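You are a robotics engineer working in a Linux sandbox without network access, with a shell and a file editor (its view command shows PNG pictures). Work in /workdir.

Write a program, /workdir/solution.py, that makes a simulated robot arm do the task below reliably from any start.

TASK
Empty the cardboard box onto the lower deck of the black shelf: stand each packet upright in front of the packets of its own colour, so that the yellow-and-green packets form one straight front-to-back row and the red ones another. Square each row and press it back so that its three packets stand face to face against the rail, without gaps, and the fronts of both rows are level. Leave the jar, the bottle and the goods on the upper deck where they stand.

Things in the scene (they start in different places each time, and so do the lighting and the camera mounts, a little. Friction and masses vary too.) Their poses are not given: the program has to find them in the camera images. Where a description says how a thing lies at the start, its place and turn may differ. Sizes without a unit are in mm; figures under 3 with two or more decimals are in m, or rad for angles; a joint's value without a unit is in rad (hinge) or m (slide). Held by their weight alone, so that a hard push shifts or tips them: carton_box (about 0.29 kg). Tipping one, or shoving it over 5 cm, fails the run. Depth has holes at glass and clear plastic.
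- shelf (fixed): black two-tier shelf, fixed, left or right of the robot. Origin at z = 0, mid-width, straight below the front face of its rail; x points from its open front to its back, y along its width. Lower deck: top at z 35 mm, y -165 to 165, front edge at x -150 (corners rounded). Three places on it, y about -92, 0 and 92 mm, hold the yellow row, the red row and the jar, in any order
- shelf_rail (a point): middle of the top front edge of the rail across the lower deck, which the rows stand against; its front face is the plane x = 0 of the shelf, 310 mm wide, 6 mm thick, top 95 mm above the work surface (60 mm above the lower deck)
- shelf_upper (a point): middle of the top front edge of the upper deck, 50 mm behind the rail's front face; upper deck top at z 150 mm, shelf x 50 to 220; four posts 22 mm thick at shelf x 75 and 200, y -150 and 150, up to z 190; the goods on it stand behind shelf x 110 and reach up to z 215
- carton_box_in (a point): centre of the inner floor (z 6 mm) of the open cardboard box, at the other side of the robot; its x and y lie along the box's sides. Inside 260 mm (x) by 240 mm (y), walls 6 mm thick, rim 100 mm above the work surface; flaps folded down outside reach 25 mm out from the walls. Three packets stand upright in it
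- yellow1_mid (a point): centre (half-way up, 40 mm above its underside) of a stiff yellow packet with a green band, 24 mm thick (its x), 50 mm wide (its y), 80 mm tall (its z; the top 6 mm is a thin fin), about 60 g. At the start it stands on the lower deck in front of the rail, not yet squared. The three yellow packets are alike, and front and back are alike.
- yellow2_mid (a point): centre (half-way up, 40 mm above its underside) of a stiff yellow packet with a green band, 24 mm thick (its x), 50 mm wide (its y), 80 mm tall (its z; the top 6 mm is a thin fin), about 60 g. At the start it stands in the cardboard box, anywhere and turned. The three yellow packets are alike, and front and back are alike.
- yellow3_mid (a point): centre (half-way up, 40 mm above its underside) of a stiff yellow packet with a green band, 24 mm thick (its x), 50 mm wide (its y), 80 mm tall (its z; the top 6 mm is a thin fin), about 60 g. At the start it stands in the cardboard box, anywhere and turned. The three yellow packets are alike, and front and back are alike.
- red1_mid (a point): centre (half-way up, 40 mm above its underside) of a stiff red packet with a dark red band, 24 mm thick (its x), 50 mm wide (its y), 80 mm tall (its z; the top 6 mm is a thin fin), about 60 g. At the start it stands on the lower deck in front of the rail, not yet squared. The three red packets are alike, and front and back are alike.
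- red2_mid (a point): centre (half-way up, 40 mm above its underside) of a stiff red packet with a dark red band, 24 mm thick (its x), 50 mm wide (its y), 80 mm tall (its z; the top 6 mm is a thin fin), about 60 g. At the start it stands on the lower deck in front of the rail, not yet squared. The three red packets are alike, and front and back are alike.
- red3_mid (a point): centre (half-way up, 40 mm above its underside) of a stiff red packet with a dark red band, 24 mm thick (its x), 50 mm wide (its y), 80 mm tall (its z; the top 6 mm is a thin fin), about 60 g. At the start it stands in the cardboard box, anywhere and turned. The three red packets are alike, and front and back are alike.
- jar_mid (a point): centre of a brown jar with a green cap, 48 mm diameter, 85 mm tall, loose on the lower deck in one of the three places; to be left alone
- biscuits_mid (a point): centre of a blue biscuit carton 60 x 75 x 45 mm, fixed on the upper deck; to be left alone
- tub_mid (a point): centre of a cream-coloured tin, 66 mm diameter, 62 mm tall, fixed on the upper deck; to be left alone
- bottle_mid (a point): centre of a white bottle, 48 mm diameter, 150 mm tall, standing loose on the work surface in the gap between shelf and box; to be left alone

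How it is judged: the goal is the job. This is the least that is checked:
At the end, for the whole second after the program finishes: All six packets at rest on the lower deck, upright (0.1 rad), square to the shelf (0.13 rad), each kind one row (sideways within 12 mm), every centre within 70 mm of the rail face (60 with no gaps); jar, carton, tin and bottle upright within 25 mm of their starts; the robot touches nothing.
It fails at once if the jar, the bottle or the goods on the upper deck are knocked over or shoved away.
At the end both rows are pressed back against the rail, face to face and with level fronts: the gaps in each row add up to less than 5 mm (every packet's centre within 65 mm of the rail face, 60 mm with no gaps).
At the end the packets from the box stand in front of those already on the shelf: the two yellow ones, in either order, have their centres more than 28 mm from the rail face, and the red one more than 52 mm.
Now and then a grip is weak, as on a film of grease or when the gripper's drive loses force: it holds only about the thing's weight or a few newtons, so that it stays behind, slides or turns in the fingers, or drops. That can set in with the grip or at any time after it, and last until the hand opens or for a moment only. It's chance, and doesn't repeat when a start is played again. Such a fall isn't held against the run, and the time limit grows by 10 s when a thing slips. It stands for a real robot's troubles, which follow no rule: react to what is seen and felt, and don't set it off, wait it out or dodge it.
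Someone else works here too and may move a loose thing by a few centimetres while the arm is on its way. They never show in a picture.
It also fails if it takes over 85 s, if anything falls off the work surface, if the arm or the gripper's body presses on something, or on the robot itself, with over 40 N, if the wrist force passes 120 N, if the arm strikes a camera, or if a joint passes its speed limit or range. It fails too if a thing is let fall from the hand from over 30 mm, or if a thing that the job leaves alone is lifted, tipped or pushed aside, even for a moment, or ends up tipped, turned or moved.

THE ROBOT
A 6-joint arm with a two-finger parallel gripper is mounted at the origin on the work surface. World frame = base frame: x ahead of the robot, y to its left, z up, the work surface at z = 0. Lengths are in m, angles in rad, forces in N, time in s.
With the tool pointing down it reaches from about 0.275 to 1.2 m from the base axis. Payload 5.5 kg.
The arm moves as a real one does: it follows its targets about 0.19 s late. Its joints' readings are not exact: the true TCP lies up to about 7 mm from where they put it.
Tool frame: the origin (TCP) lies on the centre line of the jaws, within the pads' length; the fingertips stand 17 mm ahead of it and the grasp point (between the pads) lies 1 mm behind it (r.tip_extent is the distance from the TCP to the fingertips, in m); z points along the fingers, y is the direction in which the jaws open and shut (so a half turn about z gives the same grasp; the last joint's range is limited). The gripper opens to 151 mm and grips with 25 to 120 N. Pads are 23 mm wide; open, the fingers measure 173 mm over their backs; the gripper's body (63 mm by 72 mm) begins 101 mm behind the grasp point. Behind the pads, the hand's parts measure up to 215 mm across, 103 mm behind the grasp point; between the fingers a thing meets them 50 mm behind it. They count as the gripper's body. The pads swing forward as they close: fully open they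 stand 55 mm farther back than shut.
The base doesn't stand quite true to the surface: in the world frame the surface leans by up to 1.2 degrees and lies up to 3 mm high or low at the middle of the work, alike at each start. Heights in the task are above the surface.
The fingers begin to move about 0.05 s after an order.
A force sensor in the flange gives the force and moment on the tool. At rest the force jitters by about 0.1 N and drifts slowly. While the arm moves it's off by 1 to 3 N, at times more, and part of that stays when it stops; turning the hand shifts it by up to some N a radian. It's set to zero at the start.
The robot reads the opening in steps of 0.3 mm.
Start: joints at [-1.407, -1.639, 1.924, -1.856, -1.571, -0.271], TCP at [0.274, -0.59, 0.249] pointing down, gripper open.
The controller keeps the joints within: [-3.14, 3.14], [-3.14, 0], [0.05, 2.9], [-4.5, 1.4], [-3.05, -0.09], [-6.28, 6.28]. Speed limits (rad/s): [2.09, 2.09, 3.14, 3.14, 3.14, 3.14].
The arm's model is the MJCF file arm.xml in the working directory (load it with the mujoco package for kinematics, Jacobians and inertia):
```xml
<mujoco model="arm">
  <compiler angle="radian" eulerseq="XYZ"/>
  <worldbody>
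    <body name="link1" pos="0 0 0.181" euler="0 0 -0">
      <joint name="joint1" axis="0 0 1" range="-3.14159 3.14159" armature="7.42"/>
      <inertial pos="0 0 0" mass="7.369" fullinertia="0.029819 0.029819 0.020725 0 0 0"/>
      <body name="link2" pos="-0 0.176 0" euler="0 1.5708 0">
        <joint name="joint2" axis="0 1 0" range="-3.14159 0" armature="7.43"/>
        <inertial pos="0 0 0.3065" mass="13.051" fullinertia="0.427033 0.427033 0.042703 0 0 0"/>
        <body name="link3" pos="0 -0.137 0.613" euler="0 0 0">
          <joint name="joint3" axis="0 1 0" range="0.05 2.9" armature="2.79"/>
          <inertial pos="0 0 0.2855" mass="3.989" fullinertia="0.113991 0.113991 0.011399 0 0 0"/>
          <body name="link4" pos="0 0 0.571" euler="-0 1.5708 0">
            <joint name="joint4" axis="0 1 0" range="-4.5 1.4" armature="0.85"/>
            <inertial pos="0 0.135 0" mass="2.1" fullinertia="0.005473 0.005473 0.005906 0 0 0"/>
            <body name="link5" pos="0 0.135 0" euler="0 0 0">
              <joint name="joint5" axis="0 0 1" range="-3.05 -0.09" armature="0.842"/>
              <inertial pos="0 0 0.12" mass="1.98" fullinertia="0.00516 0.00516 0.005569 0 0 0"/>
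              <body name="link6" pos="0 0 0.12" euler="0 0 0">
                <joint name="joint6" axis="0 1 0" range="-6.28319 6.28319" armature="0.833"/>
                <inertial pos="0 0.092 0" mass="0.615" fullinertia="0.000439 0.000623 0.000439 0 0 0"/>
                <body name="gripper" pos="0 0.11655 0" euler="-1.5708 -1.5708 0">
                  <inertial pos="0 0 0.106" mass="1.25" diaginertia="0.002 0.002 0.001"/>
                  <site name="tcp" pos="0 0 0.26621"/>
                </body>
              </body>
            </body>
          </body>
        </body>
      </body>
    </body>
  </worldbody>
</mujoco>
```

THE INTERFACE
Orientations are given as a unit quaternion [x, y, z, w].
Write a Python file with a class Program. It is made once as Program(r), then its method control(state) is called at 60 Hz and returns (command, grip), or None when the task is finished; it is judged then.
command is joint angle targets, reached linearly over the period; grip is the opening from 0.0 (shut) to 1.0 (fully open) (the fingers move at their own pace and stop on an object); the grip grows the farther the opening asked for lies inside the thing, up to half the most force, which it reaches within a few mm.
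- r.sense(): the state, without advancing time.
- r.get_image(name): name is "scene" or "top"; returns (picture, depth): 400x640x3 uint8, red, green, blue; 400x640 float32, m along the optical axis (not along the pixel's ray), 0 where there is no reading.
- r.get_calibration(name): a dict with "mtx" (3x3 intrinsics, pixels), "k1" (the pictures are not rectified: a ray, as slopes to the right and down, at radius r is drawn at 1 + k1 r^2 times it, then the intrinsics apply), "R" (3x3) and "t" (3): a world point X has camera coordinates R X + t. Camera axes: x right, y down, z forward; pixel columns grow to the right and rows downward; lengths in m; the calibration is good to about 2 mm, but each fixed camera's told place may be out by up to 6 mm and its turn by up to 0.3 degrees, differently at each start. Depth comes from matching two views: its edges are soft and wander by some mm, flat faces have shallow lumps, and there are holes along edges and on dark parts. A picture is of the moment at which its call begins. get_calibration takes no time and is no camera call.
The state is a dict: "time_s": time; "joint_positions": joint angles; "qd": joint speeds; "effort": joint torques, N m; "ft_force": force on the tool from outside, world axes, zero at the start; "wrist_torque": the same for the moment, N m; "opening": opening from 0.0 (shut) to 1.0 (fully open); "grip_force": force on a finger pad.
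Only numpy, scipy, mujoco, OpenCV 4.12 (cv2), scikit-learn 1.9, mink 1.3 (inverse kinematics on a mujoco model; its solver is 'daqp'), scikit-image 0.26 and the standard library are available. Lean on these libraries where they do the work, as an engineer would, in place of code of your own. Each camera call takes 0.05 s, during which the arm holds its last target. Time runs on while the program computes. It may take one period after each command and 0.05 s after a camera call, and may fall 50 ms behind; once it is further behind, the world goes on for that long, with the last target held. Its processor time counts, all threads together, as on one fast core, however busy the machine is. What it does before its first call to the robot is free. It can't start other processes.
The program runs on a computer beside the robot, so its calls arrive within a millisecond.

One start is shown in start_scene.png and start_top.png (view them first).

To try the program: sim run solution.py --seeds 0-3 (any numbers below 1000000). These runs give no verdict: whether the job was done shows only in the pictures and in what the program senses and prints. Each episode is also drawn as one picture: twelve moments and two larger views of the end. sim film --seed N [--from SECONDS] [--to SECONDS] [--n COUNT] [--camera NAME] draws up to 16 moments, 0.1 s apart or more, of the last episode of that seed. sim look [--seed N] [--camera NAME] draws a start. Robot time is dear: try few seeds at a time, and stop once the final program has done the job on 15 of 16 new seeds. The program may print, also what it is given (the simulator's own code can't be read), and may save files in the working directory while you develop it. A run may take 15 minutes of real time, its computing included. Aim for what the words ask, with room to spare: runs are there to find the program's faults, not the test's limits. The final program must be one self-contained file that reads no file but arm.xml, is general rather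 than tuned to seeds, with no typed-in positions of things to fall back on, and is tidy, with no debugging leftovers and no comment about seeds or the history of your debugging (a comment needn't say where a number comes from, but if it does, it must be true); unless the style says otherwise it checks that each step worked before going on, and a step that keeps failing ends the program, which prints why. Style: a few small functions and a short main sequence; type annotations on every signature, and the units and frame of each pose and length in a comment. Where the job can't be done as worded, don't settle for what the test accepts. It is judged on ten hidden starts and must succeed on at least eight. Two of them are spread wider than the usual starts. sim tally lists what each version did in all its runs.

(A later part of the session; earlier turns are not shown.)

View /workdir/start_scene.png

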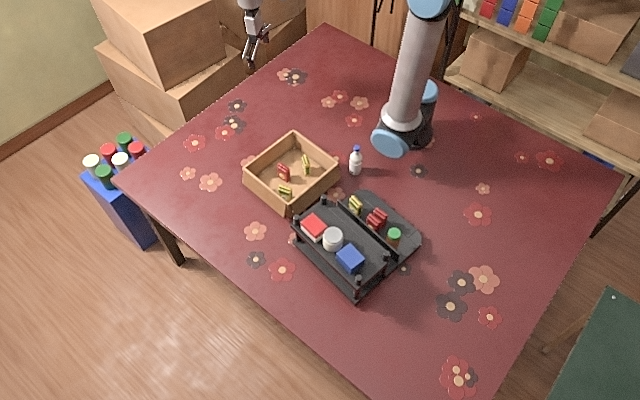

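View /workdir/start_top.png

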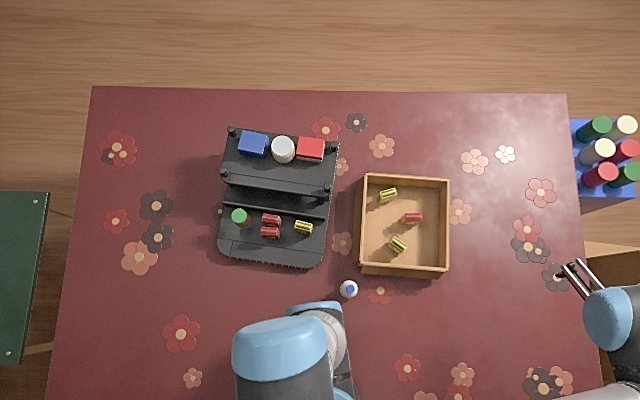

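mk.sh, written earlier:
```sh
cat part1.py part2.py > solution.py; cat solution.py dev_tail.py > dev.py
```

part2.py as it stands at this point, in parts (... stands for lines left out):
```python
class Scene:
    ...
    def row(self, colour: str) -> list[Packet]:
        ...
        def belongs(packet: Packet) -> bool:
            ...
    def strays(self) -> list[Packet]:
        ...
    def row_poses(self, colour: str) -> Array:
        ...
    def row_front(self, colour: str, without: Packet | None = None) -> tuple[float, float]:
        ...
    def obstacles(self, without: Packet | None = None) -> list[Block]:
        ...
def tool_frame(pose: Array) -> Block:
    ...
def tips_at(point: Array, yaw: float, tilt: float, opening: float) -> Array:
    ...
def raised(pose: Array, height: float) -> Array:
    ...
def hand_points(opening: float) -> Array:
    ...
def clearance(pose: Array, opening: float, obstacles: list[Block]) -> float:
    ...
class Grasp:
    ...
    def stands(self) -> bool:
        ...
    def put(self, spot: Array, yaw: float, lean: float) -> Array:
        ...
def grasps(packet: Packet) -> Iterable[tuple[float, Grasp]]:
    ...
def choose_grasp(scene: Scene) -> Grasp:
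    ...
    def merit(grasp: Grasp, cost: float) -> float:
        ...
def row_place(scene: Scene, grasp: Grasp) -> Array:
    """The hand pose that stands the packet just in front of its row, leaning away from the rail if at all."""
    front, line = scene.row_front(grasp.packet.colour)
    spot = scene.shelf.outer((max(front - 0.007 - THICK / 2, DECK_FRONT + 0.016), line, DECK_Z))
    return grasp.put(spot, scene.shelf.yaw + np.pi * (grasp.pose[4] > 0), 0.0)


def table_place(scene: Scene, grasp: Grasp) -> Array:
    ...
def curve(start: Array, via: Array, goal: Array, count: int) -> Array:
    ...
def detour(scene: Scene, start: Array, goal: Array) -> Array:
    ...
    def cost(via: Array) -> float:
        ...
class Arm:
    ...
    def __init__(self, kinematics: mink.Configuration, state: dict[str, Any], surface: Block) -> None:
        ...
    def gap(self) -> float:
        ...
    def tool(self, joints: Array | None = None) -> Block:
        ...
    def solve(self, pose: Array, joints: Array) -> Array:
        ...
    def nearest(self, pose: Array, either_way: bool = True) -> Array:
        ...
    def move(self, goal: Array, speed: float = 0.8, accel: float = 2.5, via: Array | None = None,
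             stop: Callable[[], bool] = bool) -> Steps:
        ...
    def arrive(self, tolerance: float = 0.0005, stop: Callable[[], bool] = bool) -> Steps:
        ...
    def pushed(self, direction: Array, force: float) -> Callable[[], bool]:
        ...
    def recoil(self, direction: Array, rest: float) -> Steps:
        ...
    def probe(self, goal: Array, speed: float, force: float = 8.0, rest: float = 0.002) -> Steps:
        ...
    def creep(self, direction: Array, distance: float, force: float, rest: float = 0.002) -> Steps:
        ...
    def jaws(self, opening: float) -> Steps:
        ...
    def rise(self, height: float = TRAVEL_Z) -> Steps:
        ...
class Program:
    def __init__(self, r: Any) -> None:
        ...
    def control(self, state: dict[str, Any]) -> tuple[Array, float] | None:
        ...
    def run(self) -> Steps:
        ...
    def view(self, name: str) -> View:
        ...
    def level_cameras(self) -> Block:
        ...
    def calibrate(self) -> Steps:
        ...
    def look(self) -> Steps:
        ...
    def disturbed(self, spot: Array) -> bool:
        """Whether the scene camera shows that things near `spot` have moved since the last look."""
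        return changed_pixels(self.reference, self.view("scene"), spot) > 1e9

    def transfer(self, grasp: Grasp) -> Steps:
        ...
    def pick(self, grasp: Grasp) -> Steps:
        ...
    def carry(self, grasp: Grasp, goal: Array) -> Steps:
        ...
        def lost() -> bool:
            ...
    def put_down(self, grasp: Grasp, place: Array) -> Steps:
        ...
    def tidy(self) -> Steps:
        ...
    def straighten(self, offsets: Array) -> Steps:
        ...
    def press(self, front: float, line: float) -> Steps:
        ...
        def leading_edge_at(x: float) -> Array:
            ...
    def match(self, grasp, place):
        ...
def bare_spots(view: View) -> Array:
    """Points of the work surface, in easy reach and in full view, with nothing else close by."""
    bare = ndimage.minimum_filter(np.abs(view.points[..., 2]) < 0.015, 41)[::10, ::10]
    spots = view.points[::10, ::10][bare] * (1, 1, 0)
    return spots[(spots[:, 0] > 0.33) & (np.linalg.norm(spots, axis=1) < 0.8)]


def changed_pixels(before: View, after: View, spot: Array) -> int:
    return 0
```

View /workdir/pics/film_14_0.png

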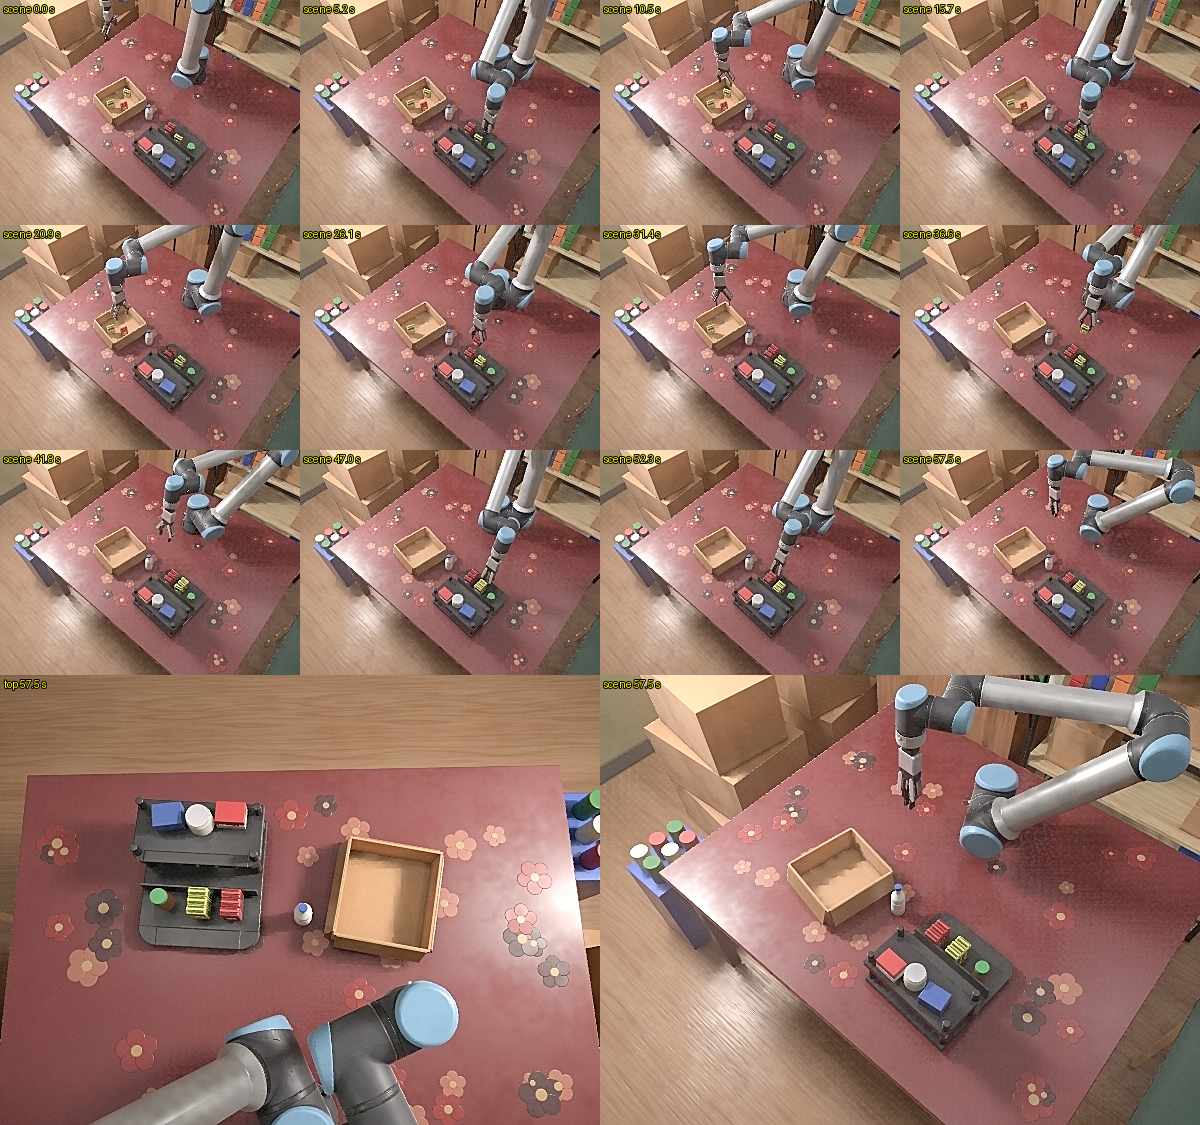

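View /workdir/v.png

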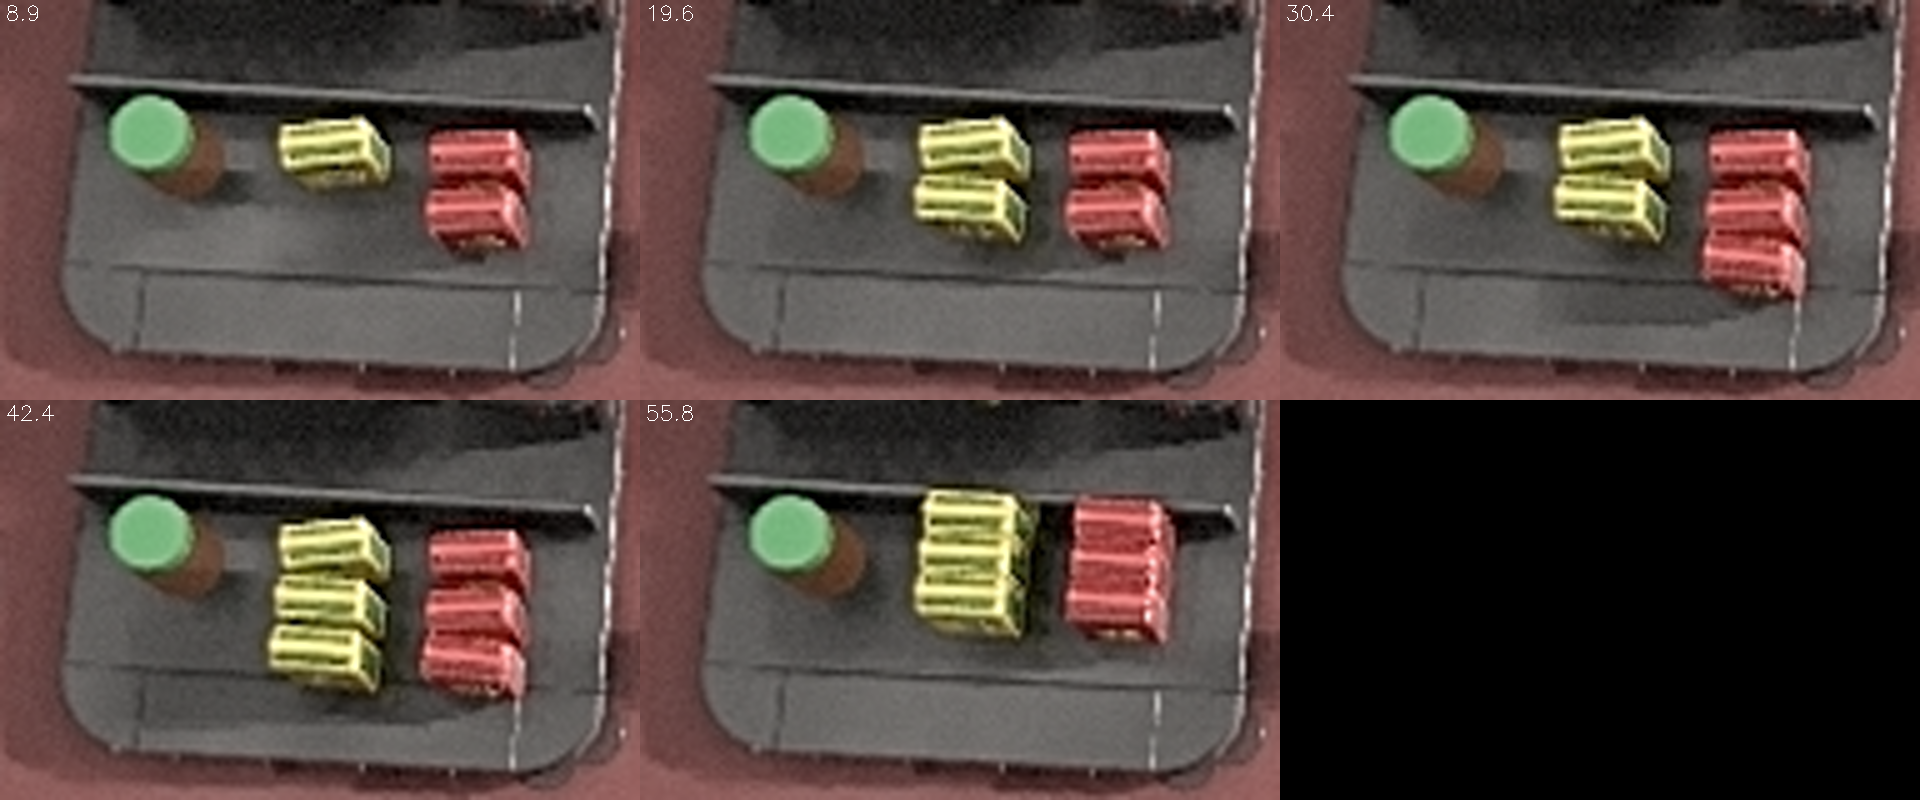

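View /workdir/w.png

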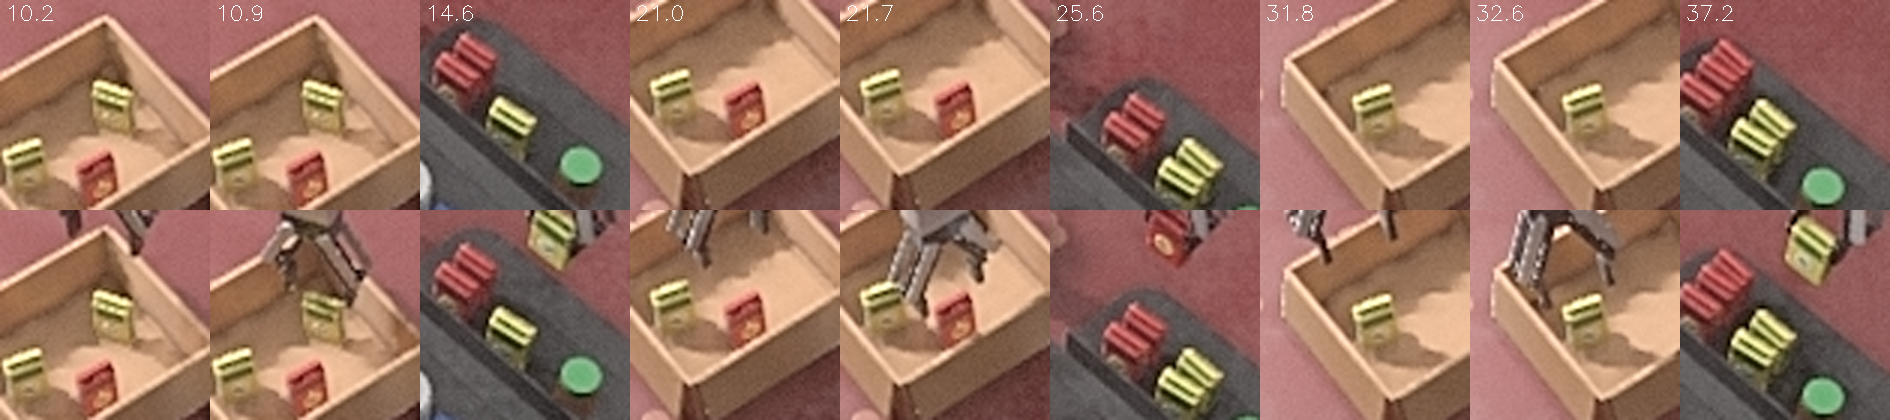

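```bash
cd /workdir; python - <<'E'
s=open('part2.py').read()
a=s.index("def changed_pixels")
s=s[:a]+'''def changed_pixels(before: View, after: View, spot: Array) -> int:
    """How many pixels near `spot` have changed in both colour and height, other than by the hand."""
    shades = [cv2.blur(view.green, (3, 3)) / (view.rgb.sum(-1) + 30) for view in (before, after)]
    rise = after.points[..., 2] - before.points[..., 2]
    gone = (rise < -0.012) & (np.linalg.norm(before.points[..., :2] - spot[:2], axis=-1) < 0.09)
    come = (rise > 0.012) & (np.linalg.norm(after.points[..., :2] - spot[:2], axis=-1) < 0.09)
    come &= (after.points[..., 2] < 0.125) & (np.abs(shades[1]) > 0.07)
    changed = (gone | come) & (np.abs(shades[1] - shades[0]) > 0.07)
    return sum(int(blob.sum()) for blob in blobs(changed, 6, 2))
'''
s=s.replace('''        return changed_pixels(self.reference, self.view("scene"), spot) > 1e9''','''        n = changed_pixels(self.reference, self.view("scene"), spot)
        if n: print('     changed',n)
        return n > 20''').replace("front - 0.007 -","front - 0.010 -")
open('part2.py','w').write(s)
E
sh mk.sh; sim run dev.py --seeds 1-4
```

```text
seed 1: ran (54.57 s, 0.87 s of it while the program computed)
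  peaks (forces smoothed over 0.04 s; joint_speed as a share of its limit): {'wrist_N': 26.2, 'joint_speed': 0.67}
  printed:
    id 072
    8.5 cal [ 4.6 -7.3  4.9] dz -0.4 shelf [ 627.5 -170.9] 7.8
    9.6 yS(-33.4 -92.1 -2) yw(532.1 252.9 27) yw(666.4 260.2 -57) rS(-59.9 -0.0 3) rS(-22.5 -3.3 -4) rw(604.7 165.0 -59) | [586 -86] [364   3] [600 205]
    12.9   pick yellow [532.1 252.9  62. ] tilt 0.00 open 74 room 17.5 gap 48.4 F 63 True
    17.4   put [-68.3 -92.1  91. ] dz 2.8 gap 48.4 F 62
    19.3 yS(-69.4 -92.3 4) yS(-32.8 -92.5 -3) yw(666.3 260.7 -60) rS(-59.9 0.0 3) rS(-22.4 -3.3 -4) rw(604.6 165.2 -60) | [587 -85] [365   2] [599 205]
    23.2   pick yellow [666.3 260.7  62. ] tilt 0.00 open 74 room 12.0 gap 48.4 F 63 True
    28.0   put [-104.9  -92.4   91. ] dz 2.4 gap 48.4 F 62
    29.9 yS(-104.7 -92.5 3) yS(-68.4 -93.3 -1) yS(-32.9 -92.5 -3) rS(-59.8 0.0 4) rS(-22.4 -3.3 -3) rw(604.3 164.7 -59) | [586 -86] [365   1] [599 205]
    33.3   pick red [604.3 164.7  62. ] tilt 0.00 open 74 room 29.3 gap 48.4 F 63 True
    37.9   put [-95.3  -1.7  91. ] dz 1.8 gap 48.4 F 62
    39.7 yS(-104.8 -92.5 3) yS(-68.4 -93.5 -1) yS(-32.9 -92.4 -3) rS(-94.5 -2.0 1) rS(-60.0 -0.1 3) rS(-22.5 -3.3 -4) | [586 -86] [364   2] [599 205]
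    press [-71.2  -0.1  -0.1]
    press [-71.   -0.   -0.1]
    53.0 yS(-62.6 -92.1 1) yS(-37.9 -92.4 -1) yS(-11.7 -90.9 -2) rS(-59.2 -1.1 0) rS(-35.2 -0.1 -0) rS(-11.1 -2.6 -1) | [586 -85] [363   2] [600 205]
    Done: both rows stand square against the rail.
    end 53.0
seed 2: ran (58.59 s, 0.91 s of it while the program computed)
  peaks (forces smoothed over 0.04 s; joint_speed as a share of its limit): {'wrist_N': 22.7, 'joint_speed': 0.68}
  printed:
    id 441
    7.2 cal [-6.9  1.7  0.3] dz -1.2 shelf [558.  318.4] -6.1
    9.2 yS(-25.5 -1.0 -3) yw(621.6 -181.5 -19) yw(537.6 -160.2 -14) rS(-59.2 -92.1 3) rS(-26.3 -91.7 7) rw(494.2 -267.6 73) | [539 411] [447  21] [ 532 -207]
    12.6   pick yellow [ 621.6 -181.5   62. ] tilt 0.00 open 74 room 15.3 gap 48.8 F 63 True
    18.1   put [-60.6  -1.   91. ] dz -0.8 gap 48.8 F 63
    20.6 yS(-59.5 -1.6 1) yS(-25.6 -0.9 -3) yw(537.7 -160.0 -14) rS(-59.2 -92.4 2) rS(-26.4 -91.6 7) rw(494.0 -267.2 71) | [539 412] [446  22] [ 531 -207]
    24.0   pick yellow [ 537.7 -160.    62. ] tilt 0.00 open 74 room 14.0 gap 48.8 F 63 True
    29.4   put [-94.1  -1.2  91. ] dz -0.5 gap 48.8 F 63
    31.9 yS(-93.3 -2.3 -4) yS(-60.3 -1.2 2) yS(-25.4 -0.3 -3) rS(-59.3 -92.2 3) rS(-26.5 -91.6 6) rw(494.8 -267.1 66) | [539 412] [447  20] [ 531 -207]
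    35.3   pick red [ 494.8 -267.1   62. ] tilt 0.00 open 74 room 25.1 gap 49.5 F 61 True
    40.7   put [-94.7 -91.9  91. ] dz -0.4 gap 49.5 F 28
    43.0 yS(-93.3 -1.2 -4) yS(-60.4 -1.5 3) yS(-25.6 -0.6 -2) rS(-95.1 -91.5 0) rS(-59.7 -92.4 3) rS(-26.3 -91.5 7) | [540 412] [448  21] [ 532 -207]
    press [-72.    0.   -0.1]
    press [-72.1  -0.   -0.1]
    57.0 yS(-59.7 -2.6 0) yS(-35.8 -1.0 1) yS(-11.9 -1.1 1) rS(-58.7 -92.5 -4) rS(-34.9 -93.5 -4) rS(-10.8 -91.0 -4) | [539 411] [448  22] [ 532 -207]
    Done: both rows stand square against the rail.
    end 57.0
seed 3: ran (60.08 s, 1.03 s of it while the program computed)
  peaks (forces smoothed over 0.04 s; joint_speed as a share of its limit): {'wrist_N': 24.67, 'joint_speed': 0.67}
  printed:
    id 289
    9.2 cal [-0.1  7.1 -1.4] dz -2.3 shelf [ 555.7 -334. ] 1.5
    10.8 yS(-30.9 -89.4 -2) yw(617.3 333.3 35) yw(558.8 308.5 -1) rS(-60.7 95.5 3) rS(-28.7 95.5 -3) rw(474.7 345.0 5) | [ 528 -328] [569 -26] [554 310]
    14.2   pick yellow [617.3 333.3  62. ] tilt 0.00 open 74 room 12.1 gap 49.5 F 62 True
    20.1   put [-65.6 -89.4  91. ] dz -1.4 gap 49.5 F 61
    22.4 yS(-61.8 -87.7 1) yS(-31.5 -89.9 -2) yw(558.4 308.4 -1) rS(-60.7 95.7 3) rS(-28.7 95.4 -3) rw(474.7 345.3 7) | [ 530 -327] [570 -27] [553 309]
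    25.9   pick yellow [558.4 308.4  62. ] tilt 0.00 open 74 room 60.1 gap 48.8 F 63 True
    31.6   put [-96.5 -88.8  91. ] dz -1.4 gap 48.8 F 62
    33.9 yS(-96.5 -88.5 -2) yS(-62.2 -87.7 1) yS(-31.7 -89.8 -3) rS(-60.7 95.7 3) rS(-28.7 95.4 -3) rw(474.3 344.5 5) | [ 531 -328] [568 -28] [554 310]
    37.3   pick red [474.3 344.5  62. ] tilt 0.00 open 74 room 10.4 gap 48.8 F 63 True
    42.5   put [-95.8  95.5  91. ] dz -1.3 gap 48.8 F 62
    44.4 yS(-96.6 -88.4 -2) yS(-62.2 -87.7 1) yS(-31.8 -89.8 -2) rS(-95.5 95.6 -1) rS(-61.5 95.7 3) rS(-28.7 95.2 -3) | [ 531 -328] [569 -27] [553 309]
    press [-70.7  -0.1  -0. ]
    press [-71.6  -0.1  -0.1]
    58.5 yS(-59.2 -86.6 -2) yS(-35.3 -88.3 -2) yS(-11.1 -88.8 -1) rS(-60.4 96.1 -0) rS(-35.8 96.2 -0) rS(-11.6 95.5 -0) | [ 531 -327] [569 -26] [553 308]
    Done: both rows stand square against the rail.
    end 58.5
seed 4: ran (69.52 s, 1.1 s of it while the program computed)
  peaks (forces smoothed over 0.04 s; joint_speed as a share of its limit): {'wrist_N': 29.09, 'joint_speed': 0.68}
  printed:
    id 467
    7.2 cal [4.7 1.8 4.7] dz -0.9 shelf [554.3 226. ] -6.4
    8.8 yS(-25.8 89.9 -1) yw(450.7 -214.5 20) yw(518.0 -273.6 67) rS(-53.9 3.0 5) rS(-23.0 4.9 6) rw(591.9 -250.7 27) | [520 143] [415  19] [ 511 -254]
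    12.1   pick yellow [ 450.7 -214.5   62. ] tilt 0.00 open 74 room 18.5 gap 48.4 F 63 True
    17.3   put [-60.5  89.9  91. ] dz 1.4 gap 48.4 F 62
    19.8 yS(-57.6 87.9 2) yS(-26.0 90.1 -1) yw(517.9 -273.5 72) rS(-53.9 2.9 5) rS(-23.1 4.8 6) rw(592.5 -250.8 22) | [519 143] [416  20] [ 511 -255]
    23.2   pick yellow [ 517.9 -273.5   62. ] tilt 0.00 open 74 room 21.6 gap 50.2 F 61 True
    28.9   put [-92.3  89.   91. ] dz 1.0 gap 49.8 F 62
    31.4 yS(-90.9 85.8 6) yS(-58.5 88.1 2) yS(-25.9 90.5 -1) rS(-53.8 2.8 5) rS(-23.2 4.9 7) rw(592.0 -249.1 24) | [519 142] [415  19] [ 512 -254]
    34.9   pick red [ 592.  -249.1   62. ] tilt 0.00 open 74 room 10.4 gap 48.8 F 63 True
    40.1   put [-89.9   3.9  91. ] dz 0.2 gap 48.8 F 62
    42.4 yS(-90.8 86.9 7) yS(-58.3 87.7 2) yS(-26.1 90.3 -1) rS(-86.4 2.8 -2) rS(-54.9 2.6 3) rS(-23.1 5.1 6) | [520 141] [416  20] [ 511 -255]
    press [-72.2   0.   -0.1]
    press [-72.1   0.   -0.1]
    56.0 yS(-59.0 84.7 0) yS(-35.1 87.6 0) yS(-11.1 89.7 -0) rS(-58.5 1.8 -0) rS(-34.6 2.1 -0) rS(-10.5 3.4 -1) | [520 143] [417  20] [ 512 -255]
    press [-72.3   0.   -0.1]
    68.0 yS(-59.3 85.2 1) yS(-35.4 85.1 1) yS(-11.1 85.3 0) rS(-58.6 1.7 0) rS(-34.6 2.3 0) rS(-10.5 3.6 -1) | [520 142] [416  20] [ 512 -255]
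    Done: both rows stand square against the rail.
    end 68.0
seed 1 drawn, picture: /workdir/pics/film_18_1.png
seed 2 drawn, picture: /workdir/pics/film_18_2.png
seed 3 drawn, picture: /workdir/pics/film_18_3.png
seed 4 drawn, picture: /workdir/pics/film_18_4.png
4 run
```

```bash
cd /workdir; cat > topple_tail.py <<'E'

_Dev=Program
class Program(_Dev):
    PLAN=None
    def tip_over(s,p,where,side,edge=False,show=False):
        arm=s.arm; b=p.body; yaw=b.yaw+(np.pi/2 if edge else 0); w=THICK if edge else WIDE
        g=Grasp(p,arm.nearest(tips_at(b.outer(.01*Z),yaw,0,w)),w,w+.02,0.)
        if not (yield from s.pick(g)):
            yield from arm.jaws(.07); yield from arm.rise(); return
        foot=b.centre*(1,1,0)+Z*b.corners()[:,2].min(); yaw=g.pose[3]
        if show:
            yield from arm.rise(); back=arm.pose.copy()
            yield from arm.move(arm.nearest(np.r_[.55,-.2,.45,0,0]))
            yield from arm.move(arm.nearest(np.r_[.42,-.02,.9,-np.pi/2,1.5])); yield from arm.arrive()
            s.rr.tag='close'; s.rr.get_image('top'); s.rr.tag=''
            yield from arm.move(np.r_[.55,-.2,.45,arm.pose[3],0]); yield from arm.move(back)
        if where is not None:
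            yield from arm.rise(); foot=where; yaw+=.0
            yield from arm.move(raised(g.put(foot,yaw,0),TRAVEL_Z)); yield from arm.move(g.put(foot+.01*Z,yaw,0))
        else: yield from arm.move(g.put(foot+.01*Z,yaw,0))
        a=(.72 if edge else .45)*side
        yield from arm.move(g.put(foot+.004*Z,yaw,a)); yield from arm.arrive()
        yield from arm.jaws(w+.02)
        for _ in range(20): yield
        yield from arm.rise()
    def run(s):
        yield from s.calibrate(); yield from s.look()
        sc=s.scene; st=sc.strays(); k=int(s.id); rng=np.random.default_rng(k)
        y=[p for p in st if p.colour=='yellow']; r=[p for p in st if p.colour=='red'][0]
        spots=[p for p in sc.bare if .42<np.linalg.norm(p)<.62 and min(o.distance(p) for o in sc.obstacles())>.13]
        spots.sort(key=lambda p:np.linalg.norm(p-sc.box.centre)); far=[p for p in spots if np.linalg.norm(p-spots[0])>.2]
        for p,where,edge,show in s.plan(k,y,r,spots[0],far[0]):
            inward=np.sign((sc.box.centre-p.body.centre)@turn(s.arm.nearest(np.r_[0,0,0,p.body.yaw+edge*np.pi/2,0])[3])[:,0])
            yield from s.tip_over(p,where,inward if where is None and k%2 else -inward if where is None and not edge else 1,edge,show)
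            yield from s.after()
        yield from s.then()
    def plan(s,k,y,r,a,b):
        return {72:[(r,a,False,True),(y[0],b,False,True),(y[1],None,False,False)],
                441:[(y[0],a,True,False),(y[1],None,False,False),(r,None,False,False)],
                289:[(r,a,True,False),(y[1],s.shelf.outer((-.12,0,DECK_Z))*(1,1,0)+DECK_Z*Z if 0 else b,False,False),(y[0],None,False,False)],
                467:[(y[0],None,False,False),(y[1],None,False,False),(r,a,False,False)]}[k]
    def after(s):
        sc=s.scene
        try: yield from s.look()
        except Failure as f: print(f)
        s.scene=sc
    def then(s): yield
E
cat solution.py dev_tail.py topple_tail.py > top.py; sim run top.py --seeds 1-4 | cut -c1-150; for i in 072 441 289 467; do cp data/r$i.pkl data/rf$i.pkl; done
cat > vf.py <<'E'
import pickle,sys,cv2,numpy as np
T=[];C=[]
for i in('072','441','289','467'):
    d=pickle.load(open(f'data/rf{i}.pkl','rb'))
    im=[p for p in d['pics'] if p[1]=='top' and p[2]=='look'][-1][3][0]
    T.append(cv2.resize(im[120:340,90:570,::-1],None,fx=2,fy=2,interpolation=cv2.INTER_CUBIC))
    C+=[cv2.resize(p[3][0][100:320,150:630,::-1],None,fx=2,fy=2,interpolation=cv2.INTER_CUBIC) for p in d['pics'] if p[2]=='close']
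T+=C
cv2.imwrite('v.png',np.vstack([np.hstack(T[i:i+2]) for i in range(0,len(T)-1,2)]))
E
python vf.py
```

View /workdir/v.png

```text
seed 1: ran (47.87 s, 0.57 s of it while the program computed)
  peaks (forces smoothed over 0.04 s; joint_speed as a share of its limit): {'wrist_N': 26.21, 'joint_speed': 0.68}
  printed:
    id 072
    8.5 cal [ 4.  -6.9  5.5] dz -0.4 shelf [ 627.2 -170.3] 7.8
    9.6 yS(-33.4 -92.2 -2) yw(531.8 253.7 27) yw(665.3 262.2 -58) rS(-59.9 0.0 4) rS(-22.4 -3.3 -3) rw(604.1 165.9 -59) | [585 -85] [364   2] [599 206
    13.6   pick red [604.1 165.9  66. ] tilt 0.00 open 70 room 0.0 gap 48.4 F 63 True
    2 red packets were seen instead of 3
    28.0   pick yellow [531.8 253.7  66. ] tilt -0.00 open 70 room 0.0 gap 48.4 F 63 True
    2 yellow packets were seen instead of 3
    43.1   pick yellow [665.3 262.2  66. ] tilt 0.00 open 70 room 0.0 gap 48.1 F 63 True
    1 yellow packets were seen instead of 3
    end 46.6
seed 2: stopped at 9.37 s: the program stopped with an error, or used up its computing time (9.37 s, 0.31 s of it while the program computed)
  peaks (forces smoothed over 0.04 s; joint_speed as a share of its limit): {'wrist_N': 26.41, 'joint_speed': 0.68}
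  printed:
    Traceback (most recent call last):
      File "/workdir/top.py", line 950, in control
        try: c=super().control(st)
               ~~~~~~~~~~~~~~~^^^^
      File "/workdir/top.py", line 695, in control
        next(self.steps)
        ~~~~^^^^^^^^^^^^
      File "/workdir/top.py", line 986, in run
        for p,where,edge,show in s.plan(k,y,r,spots[0],far[0]):
                                                       ~~~^^^
    IndexError: list index out of range
    id 441
    7.2 cal [-6.7  1.8 -0.6] dz -1.1 shelf [558.  318.4] -6.2
    9.2 yS(-25.4 -1.3 -3) yw(620.9 -181.0 -19) yw(537.8 -159.9 -14) rS(-58.9 -92.4 4) rS(-26.0 -91.8 7) rw(492.8 -265.8 77) | [540 411] [448  20] [ 53
seed 3: stopped at 10.91 s: the program stopped with an error, or used up its computing time (10.91 s, 0.24 s of it while the program computed)
  peaks (forces smoothed over 0.04 s; joint_speed as a share of its limit): {'wrist_N': 22.12, 'joint_speed': 0.67}
  printed:
    Traceback (most recent call last):
      File "/workdir/top.py", line 950, in control
        try: c=super().control(st)
               ~~~~~~~~~~~~~~~^^^^
      File "/workdir/top.py", line 695, in control
        next(self.steps)
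        ~~~~^^^^^^^^^^^^
      File "/workdir/top.py", line 986, in run
        for p,where,edge,show in s.plan(k,y,r,spots[0],far[0]):
                                              ~~~~~^^^
    IndexError: list index out of range
    id 289
    9.2 cal [-0.5  7.4 -0.2] dz -2.2 shelf [ 555.8 -333.9] 1.5
    10.7 yS(-31.0 -89.5 -1) yw(616.9 334.1 39) yw(558.4 309.1 -1) rS(-60.8 95.5 3) rS(-28.7 95.5 -3) rw(474.2 345.8 5) | [ 531 -327] [567 -26] [553 31
seed 4: stopped at 9.03 s: the program stopped with an error, or used up its computing time (9.03 s, 0.33 s of it while the program computed)
  peaks (forces smoothed over 0.04 s; joint_speed as a share of its limit): {'wrist_N': 29.09, 'joint_speed': 0.67}
  printed:
    Traceback (most recent call last):
      File "/workdir/top.py", line 950, in control
        try: c=super().control(st)
               ~~~~~~~~~~~~~~~^^^^
      File "/workdir/top.py", line 695, in control
        next(self.steps)
        ~~~~^^^^^^^^^^^^
      File "/workdir/top.py", line 986, in run
        for p,where,edge,show in s.plan(k,y,r,spots[0],far[0]):
                                              ~~~~~^^^
    IndexError: list index out of range
    id 467
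    7.2 cal [4.7 1.8 4.7] dz -0.9 shelf [554.3 226. ] -6.4
    8.8 yS(-25.8 89.9 -1) yw(450.7 -214.5 20) yw(518.0 -273.6 67) rS(-53.9 3.0 5) rS(-23.0 4.9 6) rw(591.9 -250.7 27) | [520 143] [415  19] [ 511 -254
seed 1 drawn, picture: /workdir/pics/film_22_1.png
seed 2 drawn, picture: /workdir/pics/film_22_2.png
seed 3 drawn, picture: /workdir/pics/film_22_3.png
seed 4 drawn, picture: /workdir/pics/film_22_4.png
4 run
```

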